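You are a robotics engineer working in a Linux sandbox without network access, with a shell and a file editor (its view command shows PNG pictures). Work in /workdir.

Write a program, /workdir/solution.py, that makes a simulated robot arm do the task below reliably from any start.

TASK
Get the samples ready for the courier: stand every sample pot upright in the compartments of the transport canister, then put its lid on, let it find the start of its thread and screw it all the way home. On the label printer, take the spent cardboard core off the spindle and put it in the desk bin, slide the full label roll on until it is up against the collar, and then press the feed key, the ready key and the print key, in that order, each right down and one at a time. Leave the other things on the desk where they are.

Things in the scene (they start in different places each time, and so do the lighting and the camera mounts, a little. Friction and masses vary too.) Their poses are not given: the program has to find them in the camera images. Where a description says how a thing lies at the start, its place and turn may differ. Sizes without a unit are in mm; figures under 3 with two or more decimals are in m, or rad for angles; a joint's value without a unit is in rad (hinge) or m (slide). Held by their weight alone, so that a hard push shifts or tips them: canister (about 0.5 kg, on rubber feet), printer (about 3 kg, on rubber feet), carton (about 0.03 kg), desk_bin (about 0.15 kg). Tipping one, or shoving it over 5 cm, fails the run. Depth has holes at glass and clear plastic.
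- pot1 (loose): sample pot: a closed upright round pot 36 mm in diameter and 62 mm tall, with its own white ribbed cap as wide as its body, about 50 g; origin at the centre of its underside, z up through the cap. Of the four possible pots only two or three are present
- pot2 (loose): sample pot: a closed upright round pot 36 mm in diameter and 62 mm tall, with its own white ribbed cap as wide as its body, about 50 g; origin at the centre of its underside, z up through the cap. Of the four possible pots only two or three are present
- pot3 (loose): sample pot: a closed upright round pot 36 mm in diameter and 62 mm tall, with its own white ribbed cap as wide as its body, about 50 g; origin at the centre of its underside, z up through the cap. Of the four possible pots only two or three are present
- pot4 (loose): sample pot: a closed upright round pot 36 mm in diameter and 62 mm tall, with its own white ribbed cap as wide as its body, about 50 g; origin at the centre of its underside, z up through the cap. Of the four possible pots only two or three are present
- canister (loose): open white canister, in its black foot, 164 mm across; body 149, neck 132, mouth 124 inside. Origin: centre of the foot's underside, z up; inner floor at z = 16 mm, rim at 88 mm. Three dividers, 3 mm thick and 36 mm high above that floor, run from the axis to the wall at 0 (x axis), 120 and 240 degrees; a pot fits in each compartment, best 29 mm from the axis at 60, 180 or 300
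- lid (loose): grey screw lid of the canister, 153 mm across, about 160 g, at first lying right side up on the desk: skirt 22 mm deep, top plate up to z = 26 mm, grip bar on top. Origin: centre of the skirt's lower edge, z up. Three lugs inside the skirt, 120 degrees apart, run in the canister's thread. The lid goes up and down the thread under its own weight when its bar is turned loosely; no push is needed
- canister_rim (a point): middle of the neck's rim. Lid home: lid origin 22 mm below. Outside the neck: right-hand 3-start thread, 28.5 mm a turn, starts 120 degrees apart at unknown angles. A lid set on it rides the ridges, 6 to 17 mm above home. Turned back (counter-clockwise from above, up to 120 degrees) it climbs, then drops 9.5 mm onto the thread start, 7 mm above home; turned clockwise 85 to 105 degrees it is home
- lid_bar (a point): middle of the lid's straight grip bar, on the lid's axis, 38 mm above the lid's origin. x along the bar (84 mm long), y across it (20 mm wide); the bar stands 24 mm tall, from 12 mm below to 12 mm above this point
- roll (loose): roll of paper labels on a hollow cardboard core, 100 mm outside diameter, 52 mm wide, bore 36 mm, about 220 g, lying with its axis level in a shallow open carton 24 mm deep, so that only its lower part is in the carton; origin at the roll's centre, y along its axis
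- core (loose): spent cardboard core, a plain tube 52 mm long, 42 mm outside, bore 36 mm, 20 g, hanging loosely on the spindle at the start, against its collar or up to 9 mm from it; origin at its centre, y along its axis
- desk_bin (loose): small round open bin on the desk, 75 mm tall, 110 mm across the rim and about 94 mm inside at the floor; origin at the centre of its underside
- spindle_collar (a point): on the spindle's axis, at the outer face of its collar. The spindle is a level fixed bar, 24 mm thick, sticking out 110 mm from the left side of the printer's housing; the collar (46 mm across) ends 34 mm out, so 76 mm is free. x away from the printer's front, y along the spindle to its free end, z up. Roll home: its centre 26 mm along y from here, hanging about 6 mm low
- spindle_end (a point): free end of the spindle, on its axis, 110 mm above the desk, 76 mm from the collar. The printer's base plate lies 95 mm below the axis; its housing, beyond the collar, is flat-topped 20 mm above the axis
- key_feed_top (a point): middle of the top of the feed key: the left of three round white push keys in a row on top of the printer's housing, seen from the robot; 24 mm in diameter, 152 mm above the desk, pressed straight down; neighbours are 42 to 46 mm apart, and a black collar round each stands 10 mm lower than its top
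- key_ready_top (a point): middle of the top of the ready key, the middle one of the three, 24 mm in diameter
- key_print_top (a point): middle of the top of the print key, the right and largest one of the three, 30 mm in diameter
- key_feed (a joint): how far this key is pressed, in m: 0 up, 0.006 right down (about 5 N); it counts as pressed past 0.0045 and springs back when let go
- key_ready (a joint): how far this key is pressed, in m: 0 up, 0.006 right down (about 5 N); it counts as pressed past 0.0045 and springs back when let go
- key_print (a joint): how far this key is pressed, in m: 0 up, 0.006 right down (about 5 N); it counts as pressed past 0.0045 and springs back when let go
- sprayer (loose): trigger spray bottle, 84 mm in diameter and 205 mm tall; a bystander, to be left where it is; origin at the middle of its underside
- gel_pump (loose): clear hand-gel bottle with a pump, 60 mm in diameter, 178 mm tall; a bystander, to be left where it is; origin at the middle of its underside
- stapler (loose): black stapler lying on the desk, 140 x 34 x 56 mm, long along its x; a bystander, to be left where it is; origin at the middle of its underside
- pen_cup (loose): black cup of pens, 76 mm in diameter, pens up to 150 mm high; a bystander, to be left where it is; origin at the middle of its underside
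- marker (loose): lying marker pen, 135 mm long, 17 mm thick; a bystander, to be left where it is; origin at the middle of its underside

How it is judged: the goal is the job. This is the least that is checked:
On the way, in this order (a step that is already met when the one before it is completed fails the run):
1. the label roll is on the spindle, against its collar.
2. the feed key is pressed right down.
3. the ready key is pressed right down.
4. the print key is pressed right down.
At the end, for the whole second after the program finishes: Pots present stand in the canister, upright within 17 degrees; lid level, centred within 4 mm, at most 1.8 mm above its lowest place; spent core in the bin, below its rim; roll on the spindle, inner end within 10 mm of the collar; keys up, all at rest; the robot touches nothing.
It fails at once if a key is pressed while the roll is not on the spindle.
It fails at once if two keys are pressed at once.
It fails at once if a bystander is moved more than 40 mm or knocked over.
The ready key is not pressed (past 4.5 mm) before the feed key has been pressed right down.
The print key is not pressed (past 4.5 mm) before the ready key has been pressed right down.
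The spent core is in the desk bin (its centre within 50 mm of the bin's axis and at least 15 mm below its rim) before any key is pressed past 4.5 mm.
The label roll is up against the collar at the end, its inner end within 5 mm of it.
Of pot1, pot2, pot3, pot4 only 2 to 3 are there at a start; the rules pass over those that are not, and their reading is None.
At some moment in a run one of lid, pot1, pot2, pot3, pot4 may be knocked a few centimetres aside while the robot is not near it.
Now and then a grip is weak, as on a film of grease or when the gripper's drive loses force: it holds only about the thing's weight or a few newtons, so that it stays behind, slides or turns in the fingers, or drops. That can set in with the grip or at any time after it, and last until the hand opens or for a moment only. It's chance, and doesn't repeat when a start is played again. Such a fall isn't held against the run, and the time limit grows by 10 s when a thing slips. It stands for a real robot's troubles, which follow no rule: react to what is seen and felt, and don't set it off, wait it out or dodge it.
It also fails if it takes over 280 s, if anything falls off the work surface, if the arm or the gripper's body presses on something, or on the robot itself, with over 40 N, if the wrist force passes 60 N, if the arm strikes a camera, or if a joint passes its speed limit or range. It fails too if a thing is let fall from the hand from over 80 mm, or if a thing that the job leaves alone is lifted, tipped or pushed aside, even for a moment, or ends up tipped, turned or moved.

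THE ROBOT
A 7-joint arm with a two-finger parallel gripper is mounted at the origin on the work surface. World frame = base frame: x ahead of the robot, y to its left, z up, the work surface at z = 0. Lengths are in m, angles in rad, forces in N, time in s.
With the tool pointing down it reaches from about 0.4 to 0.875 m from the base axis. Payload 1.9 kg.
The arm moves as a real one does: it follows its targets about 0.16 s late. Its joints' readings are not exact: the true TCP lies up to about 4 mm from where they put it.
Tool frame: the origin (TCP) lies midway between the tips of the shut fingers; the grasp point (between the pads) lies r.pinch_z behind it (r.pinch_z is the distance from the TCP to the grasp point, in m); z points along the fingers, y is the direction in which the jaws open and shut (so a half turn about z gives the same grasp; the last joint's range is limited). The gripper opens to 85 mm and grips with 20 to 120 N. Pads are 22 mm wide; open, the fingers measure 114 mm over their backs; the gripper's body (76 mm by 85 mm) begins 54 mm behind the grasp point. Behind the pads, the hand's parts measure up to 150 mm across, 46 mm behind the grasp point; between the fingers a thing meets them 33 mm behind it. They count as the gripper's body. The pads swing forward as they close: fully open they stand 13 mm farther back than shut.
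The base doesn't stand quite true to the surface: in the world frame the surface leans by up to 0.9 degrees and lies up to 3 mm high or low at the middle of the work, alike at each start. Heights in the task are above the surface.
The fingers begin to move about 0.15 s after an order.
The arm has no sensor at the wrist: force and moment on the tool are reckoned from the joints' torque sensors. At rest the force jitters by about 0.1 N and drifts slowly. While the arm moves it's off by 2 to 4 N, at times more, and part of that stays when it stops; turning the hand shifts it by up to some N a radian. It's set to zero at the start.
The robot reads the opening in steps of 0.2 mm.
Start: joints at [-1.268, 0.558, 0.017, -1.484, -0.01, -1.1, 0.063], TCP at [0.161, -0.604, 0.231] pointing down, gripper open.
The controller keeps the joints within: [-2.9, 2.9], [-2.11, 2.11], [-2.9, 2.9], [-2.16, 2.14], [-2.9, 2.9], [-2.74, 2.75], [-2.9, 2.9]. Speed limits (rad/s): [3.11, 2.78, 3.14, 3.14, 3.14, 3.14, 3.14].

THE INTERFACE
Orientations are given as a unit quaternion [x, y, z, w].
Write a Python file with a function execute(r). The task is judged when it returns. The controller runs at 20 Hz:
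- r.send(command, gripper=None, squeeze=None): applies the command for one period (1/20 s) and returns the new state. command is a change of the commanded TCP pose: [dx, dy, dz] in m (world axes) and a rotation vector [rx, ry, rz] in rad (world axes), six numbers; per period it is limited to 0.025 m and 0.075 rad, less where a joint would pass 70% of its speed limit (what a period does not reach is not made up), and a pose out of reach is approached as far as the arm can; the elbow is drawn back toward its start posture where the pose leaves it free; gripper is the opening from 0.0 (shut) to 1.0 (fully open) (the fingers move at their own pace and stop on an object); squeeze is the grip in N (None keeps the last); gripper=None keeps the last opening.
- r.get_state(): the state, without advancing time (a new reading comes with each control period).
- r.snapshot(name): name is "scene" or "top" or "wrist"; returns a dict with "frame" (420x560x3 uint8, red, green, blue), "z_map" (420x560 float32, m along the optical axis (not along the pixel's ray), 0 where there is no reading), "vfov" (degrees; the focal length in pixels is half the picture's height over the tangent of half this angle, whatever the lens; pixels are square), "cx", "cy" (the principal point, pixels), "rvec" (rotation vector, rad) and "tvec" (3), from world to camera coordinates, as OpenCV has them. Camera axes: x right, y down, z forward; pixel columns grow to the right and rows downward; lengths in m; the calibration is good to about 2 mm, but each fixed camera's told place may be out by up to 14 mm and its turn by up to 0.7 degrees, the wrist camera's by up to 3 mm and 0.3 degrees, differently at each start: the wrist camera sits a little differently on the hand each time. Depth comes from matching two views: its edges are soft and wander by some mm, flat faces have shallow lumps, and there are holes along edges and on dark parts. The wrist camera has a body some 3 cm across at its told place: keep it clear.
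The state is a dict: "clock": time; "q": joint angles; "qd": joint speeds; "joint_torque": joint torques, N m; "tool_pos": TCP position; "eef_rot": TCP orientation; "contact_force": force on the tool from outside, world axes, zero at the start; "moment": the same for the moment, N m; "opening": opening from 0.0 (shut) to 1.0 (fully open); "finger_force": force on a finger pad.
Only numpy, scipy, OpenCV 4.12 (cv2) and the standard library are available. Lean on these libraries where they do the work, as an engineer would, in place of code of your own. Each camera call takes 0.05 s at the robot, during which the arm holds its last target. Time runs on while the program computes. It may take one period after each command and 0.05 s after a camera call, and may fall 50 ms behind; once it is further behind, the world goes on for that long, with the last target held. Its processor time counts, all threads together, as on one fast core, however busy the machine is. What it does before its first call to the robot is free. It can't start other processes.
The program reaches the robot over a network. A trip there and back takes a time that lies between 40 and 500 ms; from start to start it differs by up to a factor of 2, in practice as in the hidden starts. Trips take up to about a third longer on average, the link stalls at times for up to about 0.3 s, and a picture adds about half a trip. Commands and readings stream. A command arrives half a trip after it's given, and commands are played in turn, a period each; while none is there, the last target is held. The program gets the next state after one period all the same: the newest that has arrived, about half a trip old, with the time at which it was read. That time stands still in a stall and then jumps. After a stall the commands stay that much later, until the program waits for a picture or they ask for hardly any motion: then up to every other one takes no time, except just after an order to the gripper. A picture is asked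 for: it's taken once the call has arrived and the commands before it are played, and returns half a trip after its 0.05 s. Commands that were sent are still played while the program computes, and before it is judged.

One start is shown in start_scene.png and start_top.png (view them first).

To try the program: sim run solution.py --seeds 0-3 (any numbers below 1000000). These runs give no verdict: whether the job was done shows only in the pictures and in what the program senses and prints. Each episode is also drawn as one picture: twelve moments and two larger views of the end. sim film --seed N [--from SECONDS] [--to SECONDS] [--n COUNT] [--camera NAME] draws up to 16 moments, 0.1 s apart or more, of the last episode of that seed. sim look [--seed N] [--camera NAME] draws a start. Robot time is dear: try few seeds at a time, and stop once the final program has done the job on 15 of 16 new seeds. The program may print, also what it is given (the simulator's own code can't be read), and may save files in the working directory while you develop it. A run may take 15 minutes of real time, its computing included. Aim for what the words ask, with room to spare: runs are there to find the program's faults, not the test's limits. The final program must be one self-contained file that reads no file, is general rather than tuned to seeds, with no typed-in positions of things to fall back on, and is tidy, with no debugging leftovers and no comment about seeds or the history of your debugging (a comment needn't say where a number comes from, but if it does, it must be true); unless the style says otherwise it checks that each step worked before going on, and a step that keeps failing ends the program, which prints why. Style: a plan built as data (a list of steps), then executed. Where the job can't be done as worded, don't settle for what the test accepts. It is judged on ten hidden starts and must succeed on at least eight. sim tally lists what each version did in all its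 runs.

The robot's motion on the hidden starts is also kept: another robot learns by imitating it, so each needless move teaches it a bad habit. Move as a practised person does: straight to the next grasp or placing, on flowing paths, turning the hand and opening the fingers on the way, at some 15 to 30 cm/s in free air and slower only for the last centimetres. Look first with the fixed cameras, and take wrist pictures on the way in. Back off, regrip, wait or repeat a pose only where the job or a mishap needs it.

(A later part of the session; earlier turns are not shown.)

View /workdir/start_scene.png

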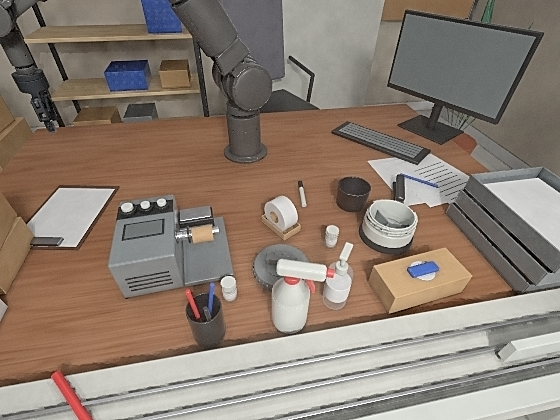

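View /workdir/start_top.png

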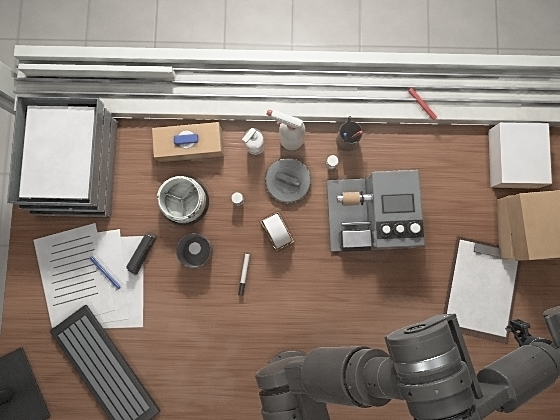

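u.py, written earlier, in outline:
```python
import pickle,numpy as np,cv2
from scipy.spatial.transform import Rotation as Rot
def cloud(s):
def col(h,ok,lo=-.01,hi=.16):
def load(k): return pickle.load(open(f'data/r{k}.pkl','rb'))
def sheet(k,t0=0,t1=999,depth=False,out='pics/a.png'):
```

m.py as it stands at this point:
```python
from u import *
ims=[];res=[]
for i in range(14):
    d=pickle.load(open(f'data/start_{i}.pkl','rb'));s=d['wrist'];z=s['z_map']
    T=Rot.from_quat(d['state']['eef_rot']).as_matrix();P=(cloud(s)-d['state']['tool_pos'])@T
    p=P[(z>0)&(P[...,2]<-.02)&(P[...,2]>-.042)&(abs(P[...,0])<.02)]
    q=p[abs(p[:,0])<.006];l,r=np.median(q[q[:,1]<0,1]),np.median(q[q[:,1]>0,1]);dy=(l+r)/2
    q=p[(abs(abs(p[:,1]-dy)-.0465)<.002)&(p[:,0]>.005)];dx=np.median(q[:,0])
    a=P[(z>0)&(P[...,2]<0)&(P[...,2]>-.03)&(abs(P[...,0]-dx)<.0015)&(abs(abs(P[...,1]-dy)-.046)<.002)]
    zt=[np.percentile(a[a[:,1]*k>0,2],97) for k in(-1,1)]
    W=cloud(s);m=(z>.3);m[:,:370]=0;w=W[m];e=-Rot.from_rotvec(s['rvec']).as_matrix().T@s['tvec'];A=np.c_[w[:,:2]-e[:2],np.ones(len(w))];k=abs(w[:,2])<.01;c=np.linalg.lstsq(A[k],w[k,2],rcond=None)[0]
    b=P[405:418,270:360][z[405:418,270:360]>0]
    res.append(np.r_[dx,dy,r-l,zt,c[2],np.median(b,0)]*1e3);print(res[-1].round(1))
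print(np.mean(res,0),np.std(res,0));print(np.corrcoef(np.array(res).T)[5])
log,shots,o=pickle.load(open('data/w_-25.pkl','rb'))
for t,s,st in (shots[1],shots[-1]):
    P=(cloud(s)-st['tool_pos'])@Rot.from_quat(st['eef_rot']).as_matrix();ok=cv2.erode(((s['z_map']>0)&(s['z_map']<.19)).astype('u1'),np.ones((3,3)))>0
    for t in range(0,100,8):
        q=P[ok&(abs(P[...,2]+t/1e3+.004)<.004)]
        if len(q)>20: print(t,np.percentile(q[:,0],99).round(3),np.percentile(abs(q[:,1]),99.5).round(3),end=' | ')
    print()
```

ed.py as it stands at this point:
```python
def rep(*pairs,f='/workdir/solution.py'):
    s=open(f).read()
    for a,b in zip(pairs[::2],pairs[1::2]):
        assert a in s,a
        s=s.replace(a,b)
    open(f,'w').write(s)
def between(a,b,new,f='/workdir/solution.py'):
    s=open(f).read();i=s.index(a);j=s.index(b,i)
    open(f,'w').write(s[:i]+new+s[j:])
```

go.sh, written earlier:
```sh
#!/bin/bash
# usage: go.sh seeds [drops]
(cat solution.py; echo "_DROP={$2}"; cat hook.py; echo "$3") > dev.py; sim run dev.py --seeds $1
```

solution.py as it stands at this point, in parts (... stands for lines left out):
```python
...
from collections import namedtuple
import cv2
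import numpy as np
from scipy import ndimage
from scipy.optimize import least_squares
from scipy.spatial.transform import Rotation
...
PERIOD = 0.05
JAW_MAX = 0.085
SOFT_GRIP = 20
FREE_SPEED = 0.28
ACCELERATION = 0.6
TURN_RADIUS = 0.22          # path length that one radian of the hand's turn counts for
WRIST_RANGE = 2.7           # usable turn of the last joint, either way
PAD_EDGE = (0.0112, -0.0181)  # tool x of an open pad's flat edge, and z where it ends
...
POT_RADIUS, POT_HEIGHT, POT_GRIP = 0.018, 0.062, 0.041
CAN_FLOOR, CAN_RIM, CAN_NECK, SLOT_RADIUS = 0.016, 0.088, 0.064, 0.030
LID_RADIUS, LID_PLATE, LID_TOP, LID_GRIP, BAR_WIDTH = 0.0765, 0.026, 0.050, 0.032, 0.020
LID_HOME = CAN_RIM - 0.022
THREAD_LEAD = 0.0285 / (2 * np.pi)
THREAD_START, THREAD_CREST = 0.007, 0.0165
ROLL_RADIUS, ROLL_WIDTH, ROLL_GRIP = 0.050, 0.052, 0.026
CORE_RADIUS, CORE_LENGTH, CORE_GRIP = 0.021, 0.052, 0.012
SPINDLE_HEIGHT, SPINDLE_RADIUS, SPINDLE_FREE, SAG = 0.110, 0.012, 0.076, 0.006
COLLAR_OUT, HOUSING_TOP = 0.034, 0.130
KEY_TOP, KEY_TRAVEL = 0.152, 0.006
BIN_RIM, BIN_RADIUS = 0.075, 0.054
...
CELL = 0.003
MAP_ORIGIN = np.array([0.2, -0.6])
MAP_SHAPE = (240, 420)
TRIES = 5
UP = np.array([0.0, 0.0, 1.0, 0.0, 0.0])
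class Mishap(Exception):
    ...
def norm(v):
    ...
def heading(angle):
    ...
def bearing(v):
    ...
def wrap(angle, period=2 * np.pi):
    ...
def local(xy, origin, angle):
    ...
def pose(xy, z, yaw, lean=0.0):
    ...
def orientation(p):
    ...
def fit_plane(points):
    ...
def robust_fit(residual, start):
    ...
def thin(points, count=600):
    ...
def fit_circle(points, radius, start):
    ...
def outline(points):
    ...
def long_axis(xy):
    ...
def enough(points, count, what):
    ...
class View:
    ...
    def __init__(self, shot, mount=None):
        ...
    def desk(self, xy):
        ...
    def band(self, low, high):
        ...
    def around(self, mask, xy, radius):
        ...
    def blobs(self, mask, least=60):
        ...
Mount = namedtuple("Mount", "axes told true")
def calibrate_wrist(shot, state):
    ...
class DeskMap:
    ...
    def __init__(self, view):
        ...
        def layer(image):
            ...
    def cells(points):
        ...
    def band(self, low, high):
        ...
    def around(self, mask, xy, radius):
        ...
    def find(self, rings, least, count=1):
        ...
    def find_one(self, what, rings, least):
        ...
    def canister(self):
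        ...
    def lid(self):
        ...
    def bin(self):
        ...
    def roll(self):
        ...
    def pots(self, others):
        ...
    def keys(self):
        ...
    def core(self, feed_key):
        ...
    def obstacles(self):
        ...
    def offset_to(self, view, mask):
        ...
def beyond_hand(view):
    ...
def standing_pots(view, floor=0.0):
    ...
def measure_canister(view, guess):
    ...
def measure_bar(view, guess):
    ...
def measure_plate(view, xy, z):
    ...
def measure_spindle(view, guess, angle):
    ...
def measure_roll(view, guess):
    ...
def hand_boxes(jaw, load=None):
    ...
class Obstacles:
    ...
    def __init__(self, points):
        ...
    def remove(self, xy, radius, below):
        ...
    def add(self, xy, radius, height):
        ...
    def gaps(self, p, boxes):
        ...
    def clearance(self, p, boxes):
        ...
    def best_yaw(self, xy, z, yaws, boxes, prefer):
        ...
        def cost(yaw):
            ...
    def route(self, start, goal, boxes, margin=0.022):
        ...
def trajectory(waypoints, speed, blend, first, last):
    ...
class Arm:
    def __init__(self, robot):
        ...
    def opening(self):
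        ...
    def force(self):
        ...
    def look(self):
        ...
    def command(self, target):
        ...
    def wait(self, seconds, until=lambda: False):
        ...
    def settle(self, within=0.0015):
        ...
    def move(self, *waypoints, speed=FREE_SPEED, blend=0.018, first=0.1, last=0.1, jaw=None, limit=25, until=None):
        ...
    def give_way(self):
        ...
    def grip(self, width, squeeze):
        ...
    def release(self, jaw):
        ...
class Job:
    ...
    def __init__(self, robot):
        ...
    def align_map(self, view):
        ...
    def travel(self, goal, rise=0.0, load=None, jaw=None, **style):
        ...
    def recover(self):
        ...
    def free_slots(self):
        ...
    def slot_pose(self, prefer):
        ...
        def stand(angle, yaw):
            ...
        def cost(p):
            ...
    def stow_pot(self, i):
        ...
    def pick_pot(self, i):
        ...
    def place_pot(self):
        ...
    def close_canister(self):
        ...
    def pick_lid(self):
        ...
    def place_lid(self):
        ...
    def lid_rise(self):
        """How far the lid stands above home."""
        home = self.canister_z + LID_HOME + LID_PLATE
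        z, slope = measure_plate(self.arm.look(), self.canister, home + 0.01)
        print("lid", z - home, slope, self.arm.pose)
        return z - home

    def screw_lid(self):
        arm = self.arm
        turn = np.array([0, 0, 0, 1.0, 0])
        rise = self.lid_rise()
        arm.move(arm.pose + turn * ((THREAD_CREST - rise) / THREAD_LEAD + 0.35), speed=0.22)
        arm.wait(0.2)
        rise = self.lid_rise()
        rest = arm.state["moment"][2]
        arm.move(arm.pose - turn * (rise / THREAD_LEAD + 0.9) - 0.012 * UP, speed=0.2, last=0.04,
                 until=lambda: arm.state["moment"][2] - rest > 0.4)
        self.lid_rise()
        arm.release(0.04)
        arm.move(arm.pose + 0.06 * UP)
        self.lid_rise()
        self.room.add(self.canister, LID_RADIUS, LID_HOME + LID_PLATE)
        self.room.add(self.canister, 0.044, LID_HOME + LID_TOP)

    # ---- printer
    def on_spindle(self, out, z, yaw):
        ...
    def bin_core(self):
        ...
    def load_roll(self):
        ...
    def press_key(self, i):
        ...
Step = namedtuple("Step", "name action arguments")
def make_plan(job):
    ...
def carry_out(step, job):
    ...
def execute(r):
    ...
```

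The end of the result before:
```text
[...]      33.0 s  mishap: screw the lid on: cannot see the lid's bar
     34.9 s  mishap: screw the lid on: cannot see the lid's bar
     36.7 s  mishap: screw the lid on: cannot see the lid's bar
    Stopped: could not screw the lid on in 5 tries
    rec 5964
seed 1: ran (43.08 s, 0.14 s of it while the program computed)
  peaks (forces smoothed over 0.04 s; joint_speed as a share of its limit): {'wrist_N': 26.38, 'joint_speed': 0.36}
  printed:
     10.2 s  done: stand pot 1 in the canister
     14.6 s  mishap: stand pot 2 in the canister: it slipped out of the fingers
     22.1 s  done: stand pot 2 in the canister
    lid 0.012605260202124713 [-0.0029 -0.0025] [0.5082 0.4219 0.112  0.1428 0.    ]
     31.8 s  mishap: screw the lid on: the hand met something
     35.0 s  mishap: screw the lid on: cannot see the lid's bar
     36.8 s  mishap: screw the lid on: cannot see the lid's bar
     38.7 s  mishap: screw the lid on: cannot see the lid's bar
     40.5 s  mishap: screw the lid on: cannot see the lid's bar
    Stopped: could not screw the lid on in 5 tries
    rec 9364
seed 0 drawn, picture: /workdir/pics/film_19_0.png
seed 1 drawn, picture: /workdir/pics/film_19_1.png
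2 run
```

```bash
cd /workdir; python3 -c "
from u import *
sheet('5964',18,32);trace('5964',24,27.2);print();trace('9364',28.5,31.5);print();trace('9364',13,14.5)"
```

View /workdir/pics/a.png

```text
24.05 [661.5 -25.2 141.8] [-1.5  3.5  5.4] yaw -34 F [-5.5 -0.3 -4.5] Mz 0.17 g 0 18.4 59
24.10 [661.5 -25.2 139.8] [-1.1  3.1  6.3] yaw -34 F [-5.4 -0.6 -3.6] Mz 0.15 g 0 18.4 59
24.15 [661.5 -25.2 136.9] [-1.   2.7  8.3] yaw -34 F [-5.4 -0.2 -2.8] Mz 0.17 g 0 18.4 59
24.20 [661.5 -25.2 134.1] [-0.8  2.7 10.5] yaw -34 F [-5.5 -0.9 -2.2] Mz 0.13 g 0 18.4 59
24.25 [661.5 -25.2 131.2] [-0.9  2.4 12.6] yaw -34 F [-5.2  0.2 -1.4] Mz 0.14 g 0 18.4 59
24.30 [661.5 -25.2 128.3] [-0.5  0.9 14.2] yaw -34 F [-6.3 -1.  -2.2] Mz 0.15 g 0 18.4 59
24.35 [661.5 -25.2 125.5] [ 0.1 -1.4 15.3] yaw -34 F [-4.7 -1.5 -1.4] Mz 0.09 g 0 18.4 59
24.40 [661.5 -25.2 122.9] [ 0.6 -3.6 15.7] yaw -34 F [-6.9 -1.7 -0.5] Mz 0.16 g 0 18.4 59
24.45 [661.5 -25.2 120.8] [ 1.2 -4.9 15.3] yaw -34 F [-8.4 -1.9 -1.8] Mz 0.20 g 0 18.4 59
24.50 [661.5 -25.2 119.1] [ 1.9 -5.3 14.4] yaw -34 F [-8.9  0.3 -2.2] Mz 0.28 g 0 18.4 59
24.55 [661.5 -25.2 117.6] [ 2.6 -5.  13.2] yaw -34 F [-7.5  1.6 -1.5] Mz 0.32 g 0 18.4 59
24.60 [661.5 -25.2 116.4] [ 3.1 -3.8 11.9] yaw -34 F [-7.1  1.4 -1.3] Mz 0.27 g 0 18.4 59
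24.65 [661.5 -25.2 115.4] [ 3.5 -2.9 10.6] yaw -34 F [-8.1  0.4 -0.7] Mz 0.25 g 0 18.4 59
24.70 [661.5 -25.2 114.9] [ 3.8 -2.2  9.2] yaw -34 F [-8.7  0.7 -1.5] Mz 0.29 g 0 18.4 59
24.75 [661.5 -25.2 114.5] [ 3.7 -1.6  7.7] yaw -34 F [-9.   0.6 -1.8] Mz 0.31 g 0 18.4 59
24.80 [661.5 -25.2 114.5] [ 2.7 -1.2  5.8] yaw -34 F [-8.   1.5 -1. ] Mz 0.28 g 0 18.4 59
24.85 [661.5 -25.2 114.5] [ 1.9 -1.   4.3] yaw -34 F [-7.9 -0.6 -1.9] Mz 0.19 g 0 18.4 59
24.90 [661.5 -25.2 114.5] [ 1.4 -0.7  3.1] yaw -34 F [-8.3 -0.4 -1.7] Mz 0.22 g 0 18.4 59
24.95 [661.5 -25.2 114.5] [ 1.1 -0.7  2.4] yaw -34 F [-7.3 -0.5 -0.5] Mz 0.22 g 0 18.4 59
25.00 [661.5 -25.2 114.5] [ 1.  -0.6  1.9] yaw -34 F [-5.8 -1.   1.1] Mz 0.15 g 0 18.4 59
25.05 [661.5 -25.2 114.5] [ 0.7 -0.6  1.7] yaw -34 F [-5.9 -1.2  1.5] Mz 0.15 g 0 18.4 59
25.10 [661.5 -25.2 114.5] [ 0.3 -0.4  1.4] yaw -34 F [-8.2 -0.3 -2.9] Mz 0.22 g 25 18.4 59
25.15 [661.5 -25.2 114.5] [-0.1 -0.3  1.1] yaw -34 F [-6.5 -0.1 -2.6] Mz 0.19 g 25 18.4 59
25.20 [661.5 -25.2 114.5] [-0.4 -0.3  0.8] yaw -34 F [-6.2  0.2 -2.7] Mz 0.20 g 25 18.4 59
25.25 [661.5 -25.2 114.5] [-0.6 -0.1  0.5] yaw -34 F [-5.4 -0.4 -2.4] Mz 0.16 g 25 18.4 59
25.30 [661.5 -25.2 114.5] [-0.8 -0.1  0.3] yaw -34 F [-4.6  0.4 -2.7] Mz 0.16 g 25 19.1 39
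25.35 [661.5 -25.2 114.5] [-1.2 -0.2  0.1] yaw -34 F [-7.   0.  -1.3] Mz 0.22 g 25 24.4 0
25.40 [661.5 -25.2 114.5] [-1.5 -0.4 -0.1] yaw -34 F [-5.7 -0.8 -0.7] Mz 0.16 g 25 25.1 0
25.45 [661.5 -25.2 114.5] [-1.9 -0.5 -0.2] yaw -34 F [-5.9 -0.3 -0.8] Mz 0.17 g 25 25.1 0
25.50 [661.5 -25.2 114.5] [-2.2 -0.5 -0.4] yaw -34 F [-6.4 -0.3  0.1] Mz 0.18 g 25 25.1 0
25.55 [661.5 -25.2 114.5] [-2.5 -0.4 -0.7] yaw -34 F [-6.8 -0.8  0.4] Mz 0.19 g 25 25.1 0
25.79 [661.5 -25.2 114.5] [-0.9 -0.4  0.1] yaw -34 F [-7.1 -0.6  1.6] Mz 0.20 g 25 25.1 0
25.84 [661.5 -25.2 114.5] [-0.5 -0.4  0.3] yaw -34 F [-7.3 -0.4  1. ] Mz 0.20 g 25 25.1 0
25.89 [661.5 -25.2 114.5] [-0.3 -0.3  0.5] yaw -34 F [-7.5 -0.5  0.9] Mz 0.21 g 25 25.1 0
25.94 [661.5 -25.2 114.5] [-0.1 -0.3  0.6] yaw -34 F [-7.  -0.8  1.2] Mz 0.19 g 25 25.1 0
25.99 [661.5 -25.2 114.5] [ 0.  -0.3  0.7] yaw -33 F [-7.3 -0.9  2.1] Mz 0.19 g 25 25.1 0
26.04 [661.5 -25.2 114.5] [ 0.1 -0.3  0.7] yaw -33 F [-6.8  0.1  2.5] Mz 0.21 g 25 25.1 0
26.09 [661.5 -25.2 114.5] [ 0.1 -0.3  0.7] yaw -32 F [-6.8 -1.2  1. ] Mz 0.18 g 25 25.1 0
26.14 [661.5 -25.2 114.5] [ 0.1 -0.3  0.7] yaw -31 F [-6.7 -2.1 -0.4] Mz 0.15 g 25 25.1 0
26.19 [661.5 -25.2 114.5] [0.2 0.1 0.7] yaw -30 F [-8.1 -1.9 -0. ] Mz 0.20 g 25 25.1 0
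26.24 [661.5 -25.2 114.5] [0.5 1.4 0.5] yaw -29 F [-8.8 -1.2 -1. ] Mz 0.23 g 25 25.1 0
26.29 [661.5 -25.2 114.5] [1.4 1.9 0.4] yaw -26 F [-9.9 -1.7 -2.2] Mz 0.24 g 25 25.1 0
26.34 [661.5 -25.2 114.5] [2.5 2.4 0.3] yaw -24 F [-9.4 -1.8 -1.5] Mz 0.26 g 25 25.1 0
26.39 [661.5 -25.2 114.5] [3.3 2.4 0.2] yaw -22 F [-13.8  -3.9   1.9] Mz 0.24 g 25 25.1 2
26.44 [661.5 -25.2 114.5] [ 3.5  2.1 -0.2] yaw -19 F [-13.7  -5.    3.5] Mz 0.21 g 25 25.1 2
26.49 [661.5 -25.2 114.5] [ 3.5  1.9 -0.4] yaw -16 F [-14.5  -3.3  11.5] Mz -0.13 g 25 25.1 10
26.54 [661.5 -25.2 114.5] [ 3.7  1.9 -0.2] yaw -14 F [-13.4  -2.8   8.4] Mz -0.03 g 25 25.1 10
26.59 [661.5 -25.2 114.5] [3.8 2.2 0. ] yaw -11 F [-14.8  -2.7   8.8] Mz -0.05 g 25 25.1 11
26.64 [661.5 -25.2 114.5] [3.8 2.5 0.2] yaw -8 F [-14.9  -2.8   9.5] Mz -0.11 g 25 25.1 12
26.69 [661.5 -25.2 114.5] [3.9 2.5 0.4] yaw -5 F [-15.6  -2.1  11.5] Mz -0.08 g 25 25.1 13
26.74 [661.5 -25.2 114.5] [4.1 2.5 0.5] yaw -3 F [-14.7  -3.9  13.6] Mz -0.22 g 25 25.1 14
26.79 [661.5 -25.2 114.5] [4.2 2.4 0.7] yaw 0 F [-15.3  -3.6  15.9] Mz -0.23 g 25 25.1 15
26.84 [661.5 -25.2 114.5] [4.3 2.4 0.9] yaw 3 F [-15.5  -5.1  17.1] Mz -0.15 g 25 25.1 14
26.89 [661.5 -25.2 114.5] [4.4 2.3 1.1] yaw 6 F [-17.5  -3.5  17.7] Mz -0.17 g 25 25.1 17
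26.92 [661.5 -25.2 114.5] [4.3 2.4 1.1] yaw 7 F [-17.4  -3.7  19.2] Mz -0.28 g 25 25.1 18
26.92 [661.5 -25.2 114.5] [4.3 2.4 1.1] yaw 7 F [-17.4  -3.7  19.2] Mz -0.28 g 25 25.1 18
26.92 [661.5 -25.2 114.5] [4.3 2.4 1.1] yaw 7 F [-17.4  -3.7  19.2] Mz -0.28 g 25 25.1 18
26.92 [661.5 -25.2 114.5] [4.3 2.4 1.1] yaw 7 F [-17.4  -3.7  19.2] Mz -0.28 g 25 25.1 18
27.14 [661.5 -25.2 114.5] [4.6 2.4 1.8] yaw 18 F [-16.6  -5.3  22. ] Mz -0.26 g 25 25.1 22
27.19 [661.5 -25.2 114.5] [4.6 2.4 1.9] yaw 18 F [-17.2  -4.3  24.1] Mz -0.27 g 25 25.1 22

28.52 [508.2 422.  133.6] [-0.9 -0.6  6.2] yaw 8 F [ 2.   6.9 -1.7] Mz 0.59 g 0 18.4 59
28.58 [508.2 422.  130.7] [-0.7 -0.1  9.1] yaw 8 F [ 2.3  6.6 -1.9] Mz 0.57 g 0 18.4 59
28.63 [508.2 422.  127.8] [-0.7  0.5 11.6] yaw 8 F [ 2.1  6.9 -2.2] Mz 0.60 g 0 18.4 59
28.68 [508.2 422.  125. ] [-0.7  1.5 13.5] yaw 8 F [ 1.6  8.  -2.4] Mz 0.65 g 0 18.4 59
28.73 [508.2 422.  122.1] [-0.2  1.9 14.9] yaw 8 F [ 2.2  8.6 -2.7] Mz 0.73 g 0 18.4 59
28.78 [508.2 422.  119.6] [ 0.8  1.8 15.4] yaw 8 F [ 3.4  7.4 -0.9] Mz 0.64 g 0 18.4 59
28.83 [508.2 422.  117.5] [ 1.9  1.5 15.2] yaw 8 F [ 1.7  8.8 -2.6] Mz 0.76 g 0 18.4 59
28.88 [508.2 422.  115.7] [ 2.9  1.3 14.5] yaw 8 F [ 2.4  9.6 -2.5] Mz 0.84 g 0 18.4 59
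28.93 [508.2 422.  114.3] [ 3.6  1.6 13.5] yaw 8 F [ 2.6  9.8 -3.3] Mz 0.86 g 0 18.4 59
28.98 [508.2 422.  113.1] [ 3.8  2.1 12.3] yaw 8 F [ 3.2  9.  -1.9] Mz 0.78 g 0 18.4 59
29.03 [508.2 422.  112.1] [ 3.6  2.2 10.8] yaw 8 F [ 3.5 10.1 -1.1] Mz 0.86 g 0 18.4 59
29.08 [508.2 422.  111.6] [2.7 1.7 8.7] yaw 8 F [ 3.8 10.1 -0.8] Mz 0.88 g 0 18.4 59
29.13 [508.2 422.  111.1] [2.  1.1 6.9] yaw 8 F [ 3.6 10.6 -2.5] Mz 0.93 g 0 18.4 59
29.18 [508.2 422.  111.1] [1.4 0.7 5.2] yaw 8 F [ 3.1  9.9 -2.3] Mz 0.86 g 0 18.4 59
29.23 [508.2 422.  111.1] [1.1 0.5 3.8] yaw 8 F [ 3.1  9.1 -2.2] Mz 0.79 g 0 18.4 59
29.28 [508.2 422.  111.1] [0.9 0.3 2.8] yaw 8 F [ 2.3  9.5 -1.3] Mz 0.81 g 0 18.4 59
29.33 [508.2 422.  111.1] [0.7 0.1 2.1] yaw 8 F [ 1.1  8.7 -1.4] Mz 0.74 g 0 18.4 59
29.38 [508.2 422.  111.1] [0.5 0.1 1.7] yaw 8 F [ 1.4  8.8 -0.9] Mz 0.73 g 0 18.4 59
29.43 [508.2 422.  111.1] [ 0.5 -0.1  1.5] yaw 8 F [ 1.5  8.8 -1.3] Mz 0.73 g 25 18.4 59
29.48 [508.2 422.  111.1] [ 0.3 -0.1  1.4] yaw 8 F [ 1.8  9.1 -1.1] Mz 0.77 g 25 18.4 59
29.52 [508.2 422.  111.1] [ 0.2 -0.2  1.3] yaw 8 F [ 1.8  9.2 -0.5] Mz 0.76 g 25 18.4 59
29.58 [508.2 422.  111.1] [ 0.  -0.4  1.1] yaw 8 F [ 2.4  8.9 -0.8] Mz 0.75 g 25 18.4 59
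29.63 [508.2 422.  111.1] [-0.1 -0.5  1. ] yaw 8 F [ 2.2  8.7 -0.5] Mz 0.74 g 25 19.1 38
29.68 [508.2 422.  111.1] [-0.2 -0.6  0.9] yaw 8 F [2.6 9.1 1.3] Mz 0.78 g 25 24.4 0
29.73 [508.2 422.  111.1] [-0.4 -0.8  0.8] yaw 8 F [2.  8.3 0.9] Mz 0.70 g 25 25.1 0
29.78 [508.2 422.  111.1] [-0.5 -0.9  0.7] yaw 8 F [1.7 8.5 0.7] Mz 0.72 g 25 25.1 0
29.83 [508.2 422.  111.1] [-0.6 -1.   0.6] yaw 8 F [2.  8.3 0.6] Mz 0.70 g 25 25.1 0
29.88 [508.2 422.  111.1] [-0.8 -1.2  0.4] yaw 8 F [2.  8.2 0.3] Mz 0.69 g 25 25.1 0
30.12 [508.2 422.  111.1] [-1.4 -1.6 -0.2] yaw 8 F [1.3 8.3 1.1] Mz 0.69 g 25 25.1 0
30.18 [508.2 422.  111.1] [-1.4 -1.7 -0.3] yaw 8 F [1.4 8.5 0.9] Mz 0.72 g 25 25.1 0
30.23 [508.2 422.  111.1] [-1.5 -1.7 -0.3] yaw 8 F [1.6 8.8 0.7] Mz 0.75 g 25 25.1 0
30.27 [508.2 422.  111.1] [-1.5 -1.7 -0.3] yaw 8 F [1.6 8.9 0.5] Mz 0.75 g 25 25.1 0
30.32 [508.2 422.  111.1] [-1.5 -1.7 -0.3] yaw 8 F [0.9 8.9 0.5] Mz 0.74 g 25 25.1 0
30.38 [508.2 422.  111.1] [-1.5 -1.7 -0.3] yaw 9 F [2.1 9.4 1.2] Mz 0.79 g 25 25.1 0
30.43 [508.2 422.  111.1] [-1.5 -1.7 -0.3] yaw 9 F [ 3.6 10.2  0.7] Mz 0.88 g 25 25.1 0
30.48 [508.2 422.  111.1] [-1.6 -1.6 -0.3] yaw 10 F [ 3.1 10.6  0.2] Mz 0.95 g 25 25.1 0
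30.52 [508.2 422.  111.1] [-2.1 -0.6 -0.4] yaw 12 F [3.1 9.8 0.7] Mz 0.87 g 25 25.1 0
30.57 [508.2 422.  111.1] [-2.2  0.5 -0.6] yaw 13 F [ 2.5  8.9 -1.1] Mz 0.76 g 25 25.1 0
30.62 [508.2 422.  111.1] [-1.8  1.5 -0.8] yaw 16 F [ 1.6  8.  -0.3] Mz 0.67 g 25 25.1 0
30.68 [508.2 422.  111.1] [-1.2  2.3 -1. ] yaw 18 F [-2.1  4.9  2.4] Mz 0.73 g 25 25.1 2
30.73 [508.2 422.  111.1] [-0.3  3.  -1. ] yaw 20 F [1.3 8.5 0.3] Mz 0.79 g 25 25.1 1
30.77 [508.2 422.  111.1] [ 0.   3.1 -1.1] yaw 23 F [-0.5  7.6  3.5] Mz 0.64 g 25 25.1 4
30.82 [508.2 422.  111.1] [ 0.2  3.2 -1. ] yaw 26 F [2.7 8.8 5.2] Mz 0.54 g 25 25.1 4
30.88 [508.2 422.  111.1] [ 0.3  3.1 -0.8] yaw 28 F [-0.1  5.9  5.7] Mz 0.48 g 25 25.1 6
30.93 [508.2 422.  111.1] [ 0.3  2.8 -0.6] yaw 31 F [-0.1  6.5  6.2] Mz 0.51 g 25 25.1 6
30.98 [508.2 422.  111.1] [ 0.5  2.7 -0.4] yaw 34 F [0.1 6.6 8.3] Mz 0.47 g 25 25.1 7
31.02 [508.2 422.  111.1] [ 0.7  2.7 -0.2] yaw 37 F [-1.1  6.5  7.8] Mz 0.45 g 25 25.1 7
31.07 [508.2 422.  111.1] [ 0.7  2.8 -0.1] yaw 40 F [-2.2  8.1  9.9] Mz 0.50 g 25 25.1 8
31.12 [508.2 422.  111.1] [0.7 3.1 0.1] yaw 42 F [-3.5  8.4 13. ] Mz 0.45 g 25 25.1 9
31.17 [508.2 422.  111.1] [0.7 3.3 0.2] yaw 45 F [-3.9  8.7 14. ] Mz 0.42 g 25 25.1 10
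31.23 [508.2 422.  111.1] [0.8 3.3 0.4] yaw 48 F [-4.8  6.7 16.9] Mz 0.21 g 25 25.1 14
31.27 [508.2 422.  111.1] [0.9 3.3 0.6] yaw 51 F [-4.7  5.8 18.8] Mz 0.10 g 25 25.1 14
31.32 [508.2 422.  111.1] [1.1 3.3 0.7] yaw 54 F [-5.9  6.6 15.7] Mz 0.24 g 25 25.1 15
31.38 [508.2 422.  111.1] [1.2 3.3 0.9] yaw 56 F [-4.4  6.6 21.3] Mz 0.12 g 25 25.1 16
31.43 [508.2 422.  111.1] [1.4 3.4 1.1] yaw 59 F [-6.2  7.5 23.7] Mz 0.13 g 25 25.1 16
31.48 [508.2 422.  111.1] [1.4 3.7 1.2] yaw 62 F [-7.5  7.5 24. ] Mz 0.07 g 25 25.1 20

13.03 [619.7 247.3  57.6] [ 3.8 -1.5 41.1] yaw 10 F [2.2 8.  2.2] Mz 0.68 g 56 56.1 0
13.08 [619.7 247.3  52.8] [ 2.6 -1.1 36.6] yaw 10 F [2.4 9.6 0.2] Mz 0.82 g 56 56.1 0
13.13 [619.7 247.3  48.9] [ 1.7 -0.9 31.5] yaw 10 F [2.2 7.7 1.6] Mz 0.66 g 56 56.1 0
13.18 [619.7 247.3  45.7] [ 1.  -0.7 26.3] yaw 10 F [ 1.   8.5 -0.3] Mz 0.70 g 56 56.1 0
13.23 [619.7 247.3  43. ] [ 0.4 -0.7 21.6] yaw 10 F [1.9 9.6 0.4] Mz 0.81 g 56 56.1 0
13.28 [619.7 247.3  40.9] [ 0.  -0.6 17.7] yaw 10 F [ 3.4 10.2  0.9] Mz 0.88 g 56 56.1 0
13.33 [619.7 247.3  39.2] [-0.1 -0.6 14.6] yaw 10 F [3.2 8.8 0.3] Mz 0.75 g 56 56.1 0
13.38 [619.7 247.3  38.4] [-0.1 -0.5 11.7] yaw 10 F [2.7 7.6 1.2] Mz 0.65 g 56 56.1 0
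13.43 [619.7 247.3  38.4] [-0.  -0.4  8.7] yaw 10 F [2.7 9.  1.7] Mz 0.77 g 0 56.1 0
13.48 [619.7 247.3  38.4] [ 0.  -0.4  6.2] yaw 10 F [ 3.  10.1  1.7] Mz 0.87 g 0 56.1 0
13.53 [619.7 247.3  38.4] [-0.1 -0.4  4.2] yaw 10 F [3.1 9.  1.1] Mz 0.77 g 0 56.1 0
13.58 [619.7 247.3  38.4] [-0.4 -0.5  2.7] yaw 10 F [2.6 8.7 0.5] Mz 0.74 g 0 56.1 0
13.63 [619.7 247.3  38.4] [-0.8 -0.7  1.7] yaw 10 F [2.6 8.5 0. ] Mz 0.73 g 0 55.4 0
13.68 [619.7 247.3  38.4] [-1.2 -0.9  1. ] yaw 10 F [2.7 9.1 0.2] Mz 0.78 g 0 49.0 0
13.73 [619.7 247.3  38.4] [-1.7 -1.   0.6] yaw 10 F [ 2.5  9.8 -0.3] Mz 0.83 g 0 41.6 0
13.78 [619.7 247.3  38.4] [-2.  -1.2  0.5] yaw 10 F [3.5 9.7 8.1] Mz 0.81 g 0 34.9 21
13.83 [619.7 247.3  39.2] [-2.1 -1.3 -0.4] yaw 10 F [ 5.1 10.6  7.9] Mz 0.82 g 0 34.9 21
13.88 [619.7 247.3  41.2] [-2.3 -1.4 -2.4] yaw 10 F [ 5.4 10.9  8.7] Mz 0.85 g 0 34.9 21
13.93 [619.7 247.3  44.7] [-2.7 -1.5 -5.8] yaw 10 F [ 5.1 10.9  8.2] Mz 0.84 g 0 34.9 21
13.98 [619.7 247.3  49.1] [ -3.3  -1.8 -10.6] yaw 10 F [ 3.9 10.5  0.5] Mz 0.86 g 0 34.9 21
14.03 [619.7 247.3  54.9] [ -3.7  -1.8 -16.3] yaw 10 F [ 2.2  9.5 -1.7] Mz 0.83 g 0 35.4 10
14.08 [619.7 247.3  62. ] [ -3.1  -1.3 -22.8] yaw 10 F [ 2.9  9.9 -0.3] Mz 0.83 g 0 35.6 3
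14.13 [619.6 247.4  70.5] [ -3.   -1.3 -30.5] yaw 10 F [ 2.6  9.6 -1.1] Mz 0.81 g 0 35.6 2
14.18 [619.5 247.6  80.1] [ -3.2  -1.7 -38.3] yaw 10 F [ 3.7  9.2 -1.8] Mz 0.80 g 0 35.6 2
14.23 [619.1 248.3  88.7] [ -2.9  -2.5 -43. ] yaw 10 F [ 2.6  9.9 -1.6] Mz 0.85 g 0 35.6 2
14.28 [618.4 249.7  95.7] [ -1.8  -3.8 -43.7] yaw 10 F [-0.9  8.6 -2.5] Mz 0.69 g 0 35.6 1
14.33 [617.4 251.7 101. ] [ -0.1  -5.6 -40.7] yaw 10 F [1.6 7.9 0.1] Mz 0.67 g 0 34.5 0
14.38 [616.  254.5 105.2] [  2.2  -7.9 -35.3] yaw 10 F [ 0.5  8.1 -2.1] Mz 0.69 g 0 26.7 0
14.43 [614.  258.4 108.8] [  4.9 -11.  -29.1] yaw 10 F [ 1.8  9.  -2.2] Mz 0.76 g 0 18.6 0
14.48 [612.4 261.6 111.7] [  6.8 -13.  -22.9] yaw 10 F [ 1.   7.9 -0.9] Mz 0.67 g 0 10.6 0
```

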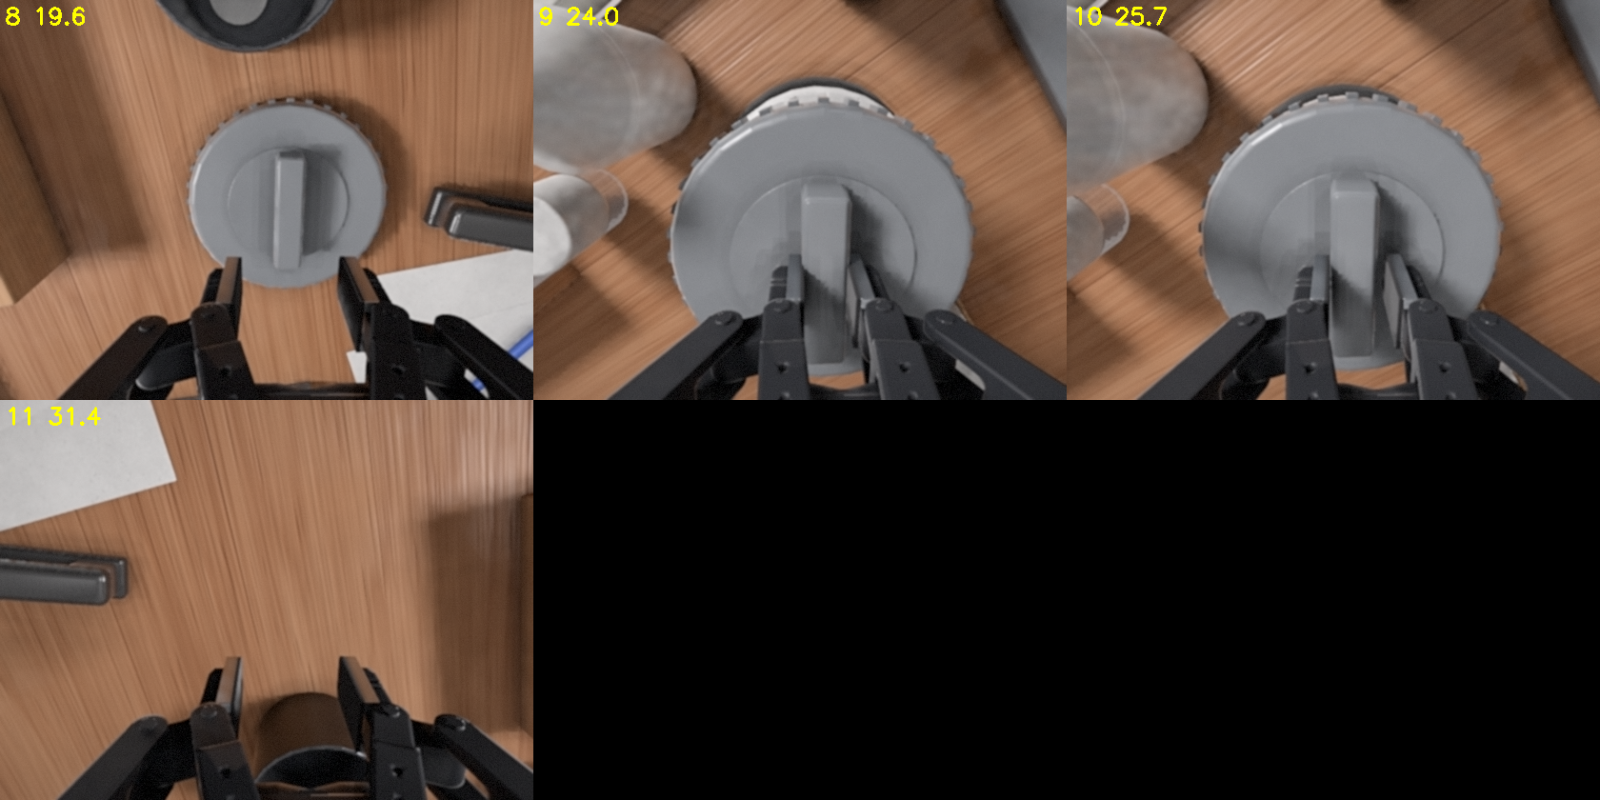

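```bash
cd /workdir; cat > m.py <<'E'
from u import *
from scipy.optimize import least_squares
L=load('5964')[0]
w=[l for l in L if 23.3<l[2]['clock']<26.6]
for p,g,s in w[::1]: print('%.2f'%s['clock'],((s['q']-w[40][2]['q'])*1e3).round(1),((s['tool_pos']-p)*1e3).round(1))
L=L+load('9364')[0]
Q=np.array([l[2]['q'] for l in L]);X=np.array([l[2]['tool_pos'] for l in L])
import itertools
for sg in itertools.product((1,-1),repeat=2):
    R=Rot.identity(len(Q));cols=[np.tile(np.eye(3),(len(Q),1,1))]
    for i,(ax,k) in enumerate(zip('zyzyzyz',(1,1,1,sg[0],1,sg[1],1))):
        R=R*Rot.from_euler(ax,k*Q[:,i])
        if i in(2,4,5): cols.append(R.as_matrix())
    A=np.concatenate(cols,2).reshape(-1,12);c=np.linalg.lstsq(A,X.ravel(),rcond=None)[0];print(sg,c,(A@c-X.ravel()).std())
E
python3 m.py
```

```text
23.31 [ 134.9 -105.4   42.3  -81.8   -8.2  -22.7  466.4] [-21.8  57.7  -2.2]
23.36 [ 113.  -105.4   47.6  -74.2  -11.7  -29.4  419.8] [-21.   56.1   1.4]
23.41 [  91.4 -105.    53.   -65.7  -15.3  -36.3  373.4] [-19.7  53.2   5.9]
23.46 [  70.2 -103.3   58.2  -56.8  -19.   -42.8  327.7] [-18.  49.  10.]
23.51 [  49.8 -100.1   63.1  -48.1  -22.6  -48.2  284. ] [-16.   43.9  13.1]
23.56 [ 31.1 -95.6  67.3 -39.9 -26.1 -52.  243.3] [-14.   38.3  14.9]
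23.61 [ 14.5 -90.1  70.5 -32.7 -29.3 -54.4 206.5] [-12.2  32.7  15.4]
23.66 [  0.3 -84.1  72.9 -26.4 -32.  -55.5 173.8] [-10.6  27.5  15. ]
23.71 [-11.5 -78.1  74.3 -21.  -34.2 -55.9 145.4] [-9.2 22.9 14. ]
23.76 [-20.9 -72.5  75.  -16.2 -35.7 -55.9 121.1] [-7.9 18.4 12.6]
23.81 [-28.5 -67.4  75.1 -12.1 -36.7 -55.9 100.2] [-6.6 14.1 11. ]
24.05 [-43.2 -50.3  75.1   2.2 -40.5 -55.9  44.9] [-1.5  3.5  5.4]
24.10 [-43.7 -48.   75.2   3.4 -41.2 -55.9  41.6] [-1.1  3.1  6.3]
24.15 [-43.9 -46.3  75.1   4.1 -41.8 -55.9  39.5] [-1.   2.7  8.3]
24.20 [-43.9 -45.   75.2   4.7 -41.9 -55.8  37.9] [-0.8  2.7 10.5]
24.25 [-43.9 -43.6  74.5   5.2 -42.  -55.8  36.3] [-0.9  2.4 12.6]
24.30 [-43.9 -41.6  71.8   5.2 -42.  -52.9  34.8] [-0.5  0.9 14.2]
24.35 [-43.9 -38.7  67.7   5.2 -41.9 -48.3  33.3] [ 0.1 -1.4 15.3]
24.40 [-43.5 -35.2  63.    5.2 -42.  -43.5  31.9] [ 0.6 -3.6 15.7]
24.45 [-41.7 -31.2  58.5   5.2 -42.  -38.3  30.5] [ 1.2 -4.9 15.3]
24.50 [-39.1 -27.1  54.5   5.2 -42.  -32.8  29.1] [ 1.9 -5.3 14.4]
24.55 [-36.  -23.   50.8   5.2 -41.2 -27.4  27.7] [ 2.6 -5.  13.2]
24.60 [-32.8 -19.3  47.3   5.2 -37.6 -22.4  26.4] [ 3.1 -3.8 11.9]
24.65 [-29.6 -15.9  43.8   5.2 -34.7 -17.9  25. ] [ 3.5 -2.9 10.6]
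24.70 [-26.7 -13.   40.5   5.2 -32.2 -14.   23.5] [ 3.8 -2.2  9.2]
24.75 [-24.1 -10.5  37.2   4.4 -29.9 -10.5  22.1] [ 3.7 -1.6  7.7]
24.80 [-21.7  -8.6  34.    2.5 -27.5  -7.8  20.6] [ 2.7 -1.2  5.8]
24.85 [-19.5  -6.8  31.    1.1 -25.2  -5.7  19.1] [ 1.9 -1.   4.3]
24.90 [-17.6  -5.5  28.2   0.3 -22.9  -4.   17.6] [ 1.4 -0.7  3.1]
24.95 [-15.8  -4.5  25.4  -0.  -20.9  -2.6  16. ] [ 1.1 -0.7  2.4]
25.00 [-14.1  -3.8  22.8   0.  -18.8  -1.7  14.6] [ 1.  -0.6  1.9]
25.05 [-12.5  -3.4  20.3   0.  -16.8  -1.3  13.1] [ 0.7 -0.6  1.7]
25.10 [-11.   -3.   17.9  -0.1 -14.4  -1.1  11.3] [ 0.3 -0.4  1.4]
25.15 [ -9.4  -2.6  15.6  -0.1 -12.4  -1.1   9.9] [-0.1 -0.3  1.1]
25.20 [ -8.   -2.1  13.3  -0.  -10.6  -1.1   8.4] [-0.4 -0.3  0.8]
25.25 [-6.5 -1.6 11.1  0.  -8.6 -0.5  7. ] [-0.6 -0.1  0.5]
25.30 [-5.1 -1.2  8.9  0.  -6.8  0.   5.7] [-0.8 -0.1  0.3]
25.35 [-3.8 -0.9  6.7 -0.  -5.2  0.   4.1] [-1.2 -0.2  0.1]
25.40 [-2.5 -0.6  4.3 -0.  -3.5 -0.   2.7] [-1.5 -0.4 -0.1]
25.45 [-1.2 -0.3  2.1 -0.  -1.7 -0.   1.4] [-1.9 -0.5 -0.2]
25.50 [0. 0. 0. 0. 0. 0. 0.] [-2.2 -0.5 -0.4]
25.55 [ 1.3  0.4 -1.9 -0.   1.7 -0.  -1.3] [-2.5 -0.4 -0.7]
25.79 [  6.5   1.8 -10.1   5.3   8.3  -0.   -6.4] [-0.9 -0.4  0.1]
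25.84 [  6.9   1.9 -10.8   6.1   8.8  -0.   -6.8] [-0.5 -0.4  0.3]
25.89 [  7.1   2.  -11.    6.6   9.2   0.   -7.3] [-0.3 -0.3  0.5]
25.94 [  7.3   2.  -11.3   6.9   9.5   0.   -8.8] [-0.1 -0.3  0.6]
25.99 [  7.4   2.  -11.5   7.3   9.6  -0.  -12.5] [ 0.  -0.3  0.7]
26.04 [  7.4   2.  -11.5   7.3   9.6  -0.  -19.7] [ 0.1 -0.3  0.7]
26.09 [  7.3   2.  -11.4   7.3   9.6   0.  -31.1] [ 0.1 -0.3  0.7]
26.14 [  7.3   2.  -11.4   7.3   9.6   0.  -47.2] [ 0.1 -0.3  0.7]
26.19 [  7.1   2.  -10.5   7.4   9.6  -0.  -68.3] [0.2 0.1 0.7]
26.24 [  5.3   2.   -6.3   7.3   9.   -0.  -94.7] [0.5 1.4 0.5]
26.29 [   1.8    2.     0.6    7.3    3.3   -0.  -126. ] [1.4 1.9 0.4]
26.34 [  -2.8    2.     9.     7.4   -3.2   -0.  -161.5] [2.5 2.4 0.3]
26.39 [  -8.2    2.    17.8    7.2  -10.2   -0.9 -199.5] [3.3 2.4 0.2]
26.44 [ -14.1    1.8   26.7    5.5  -17.9   -1.1 -239.6] [ 3.5  2.1 -0.2]
26.49 [ -20.2    0.8   35.7    3.   -25.    -1.1 -279.3] [ 3.5  1.9 -0.4]
26.54 [ -26.1   -0.6   45.     0.7  -32.    -1.1 -321.5] [ 3.7  1.9 -0.2]
26.59 [ -31.9   -2.2   54.5   -1.9  -38.8   -1.  -364. ] [3.8 2.2 0. ]
(1, 1) [-0.0066  0.0136 -0.2607  0.4824 -0.0679  0.8142  0.1815  0.0127  0.3768 -0.2919  0.0127  0.1479] 0.01152381527237874
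(1, -1) [-0.0082  0.0139 -0.0314  0.7431 -0.0935  0.4528 -0.0379  0.0243  0.3899  0.0923  0.0243  0.0667] 0.012292173035265697
(-1, 1) [-0.0001  0.0075  0.0337  0.0069  0.012   0.51    0.0385 -0.0266  0.4457 -0.0108 -0.0266 -0.0165] 0.0051501477066878245
(-1, -1) [-0.0001  0.007   0.341   0.0032  0.0122  0.5121  0.0463 -0.0264  0.4051 -0.0199 -0.0264  0.3237] 0.005064474388883804
```

```bash
cd /workdir; python3 - <<'E'
from ed import *
between("    def screw_lid(self):","        self.lid_rise()\n        arm.release(0.04)",'''    def screw_lid(self):
        arm = self.arm

        def hold(rise, yaw):
            return pose(self.canister, self.canister_z + LID_HOME + rise + LID_GRIP, yaw)

        rise, yaw = self.lid_rise(), arm.pose[3]
        back = (THREAD_CREST - rise) / THREAD_LEAD + 0.55
        arm.move(hold(rise - 0.002, yaw + 0.1), hold(THREAD_CREST + 0.003, yaw + back), speed=0.22, blend=0.004)
        rise, yaw = self.lid_rise(), arm.pose[3]
        arm.move(hold(rise - 0.002, yaw - 0.3), hold(rise - 0.004, yaw - rise / THREAD_LEAD - 1.1), speed=0.2, blend=0.004, last=0.04,
                 until=lambda: arm.state["finger_force"] > 12)
''')
E
./go.sh 0-1
```

```text
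seed 0: ran (64.78 s, 0.13 s of it while the program computed)
  peaks (forces smoothed over 0.04 s; joint_speed as a share of its limit): {'wrist_N': 22.18, 'joint_speed': 0.39}
  printed:
      9.4 s  done: stand pot 1 in the canister
     16.9 s  done: stand pot 2 in the canister
    lid 0.01133715471476196 [0.002  0.0006] [ 0.6613 -0.0252  0.1155 -0.5881  0.    ]
    lid 0.008434642838376541 [-0.0065  0.0023] [ 0.6613 -0.0252  0.1185  1.1001  0.    ]
    lid 0.001136820582798459 [ 0.0051 -0.0051] [ 0.6613 -0.0252  0.1034 -1.8594  0.    ]
    lid 4.845079435300548e-05 [ 0.0063 -0.0044] [ 0.6613 -0.0252  0.1634 -1.8594  0.    ]
     33.2 s  done: screw the lid on
    collar [ 0.6278 -0.3107  0.1122] 1.6171223414095213 0.0023483363584138202
     42.0 s  done: put the spent core in the bin
     46.3 s  mishap: slide the roll onto the spindle: the hand met something
     54.5 s  done: slide the roll onto the spindle
    [[ 0.526  -0.3776  0.1545]
     [ 0.5279 -0.4195  0.1546]
     [ 0.5298 -0.4654  0.1546]]
     58.4 s  done: press the feed key
     60.9 s  done: press the ready key
     63.4 s  done: press the print key
    The job is done.
    rec 5964
seed 1: ran (68.1 s, 0.14 s of it while the program computed)
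  peaks (forces smoothed over 0.04 s; joint_speed as a share of its limit): {'wrist_N': 29.93, 'joint_speed': 0.4}
  printed:
     10.2 s  done: stand pot 1 in the canister
     18.1 s  done: stand pot 2 in the canister
    lid 0.012564963889483569 [-0.0028 -0.003 ] [0.5081 0.4221 0.112  0.1431 0.    ]
    lid 0.008120487398996748 [-0.0011 -0.0051] [0.5081 0.4221 0.115  1.5607 0.    ]
    lid 0.00455717335844695 [ 0.0015 -0.005 ] [ 0.5081  0.4221  0.0996 -1.3296  0.    ]
    lid 0.0025787637834722293 [ 0.0029 -0.0049] [ 0.5081  0.4221  0.1596 -1.3296  0.    ]
     33.0 s  done: screw the lid on
    collar [ 0.5145 -0.1556  0.1109] 1.5736781136242395 0.00038597393132680947
     37.7 s  mishap: put the spent core in the bin: the hand met something
    collar [ 0.5143 -0.1555  0.1108] 1.5725732073205951 0.00034595912559720696
     45.8 s  done: put the spent core in the bin
     50.4 s  mishap: slide the roll onto the spindle: the hand met something
     57.9 s  done: slide the roll onto the spindle
    [[ 0.4093 -0.2188  0.1534]
     [ 0.4099 -0.2611  0.1534]
     [ 0.4097 -0.3076  0.1538]]
     61.7 s  done: press the feed key
     64.2 s  done: press the ready key
     66.7 s  done: press the print key
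    The job is done.
    rec 9364
seed 0 drawn, picture: /workdir/pics/film_21_0.png
seed 1 drawn, picture: /workdir/pics/film_21_1.png
2 run
```

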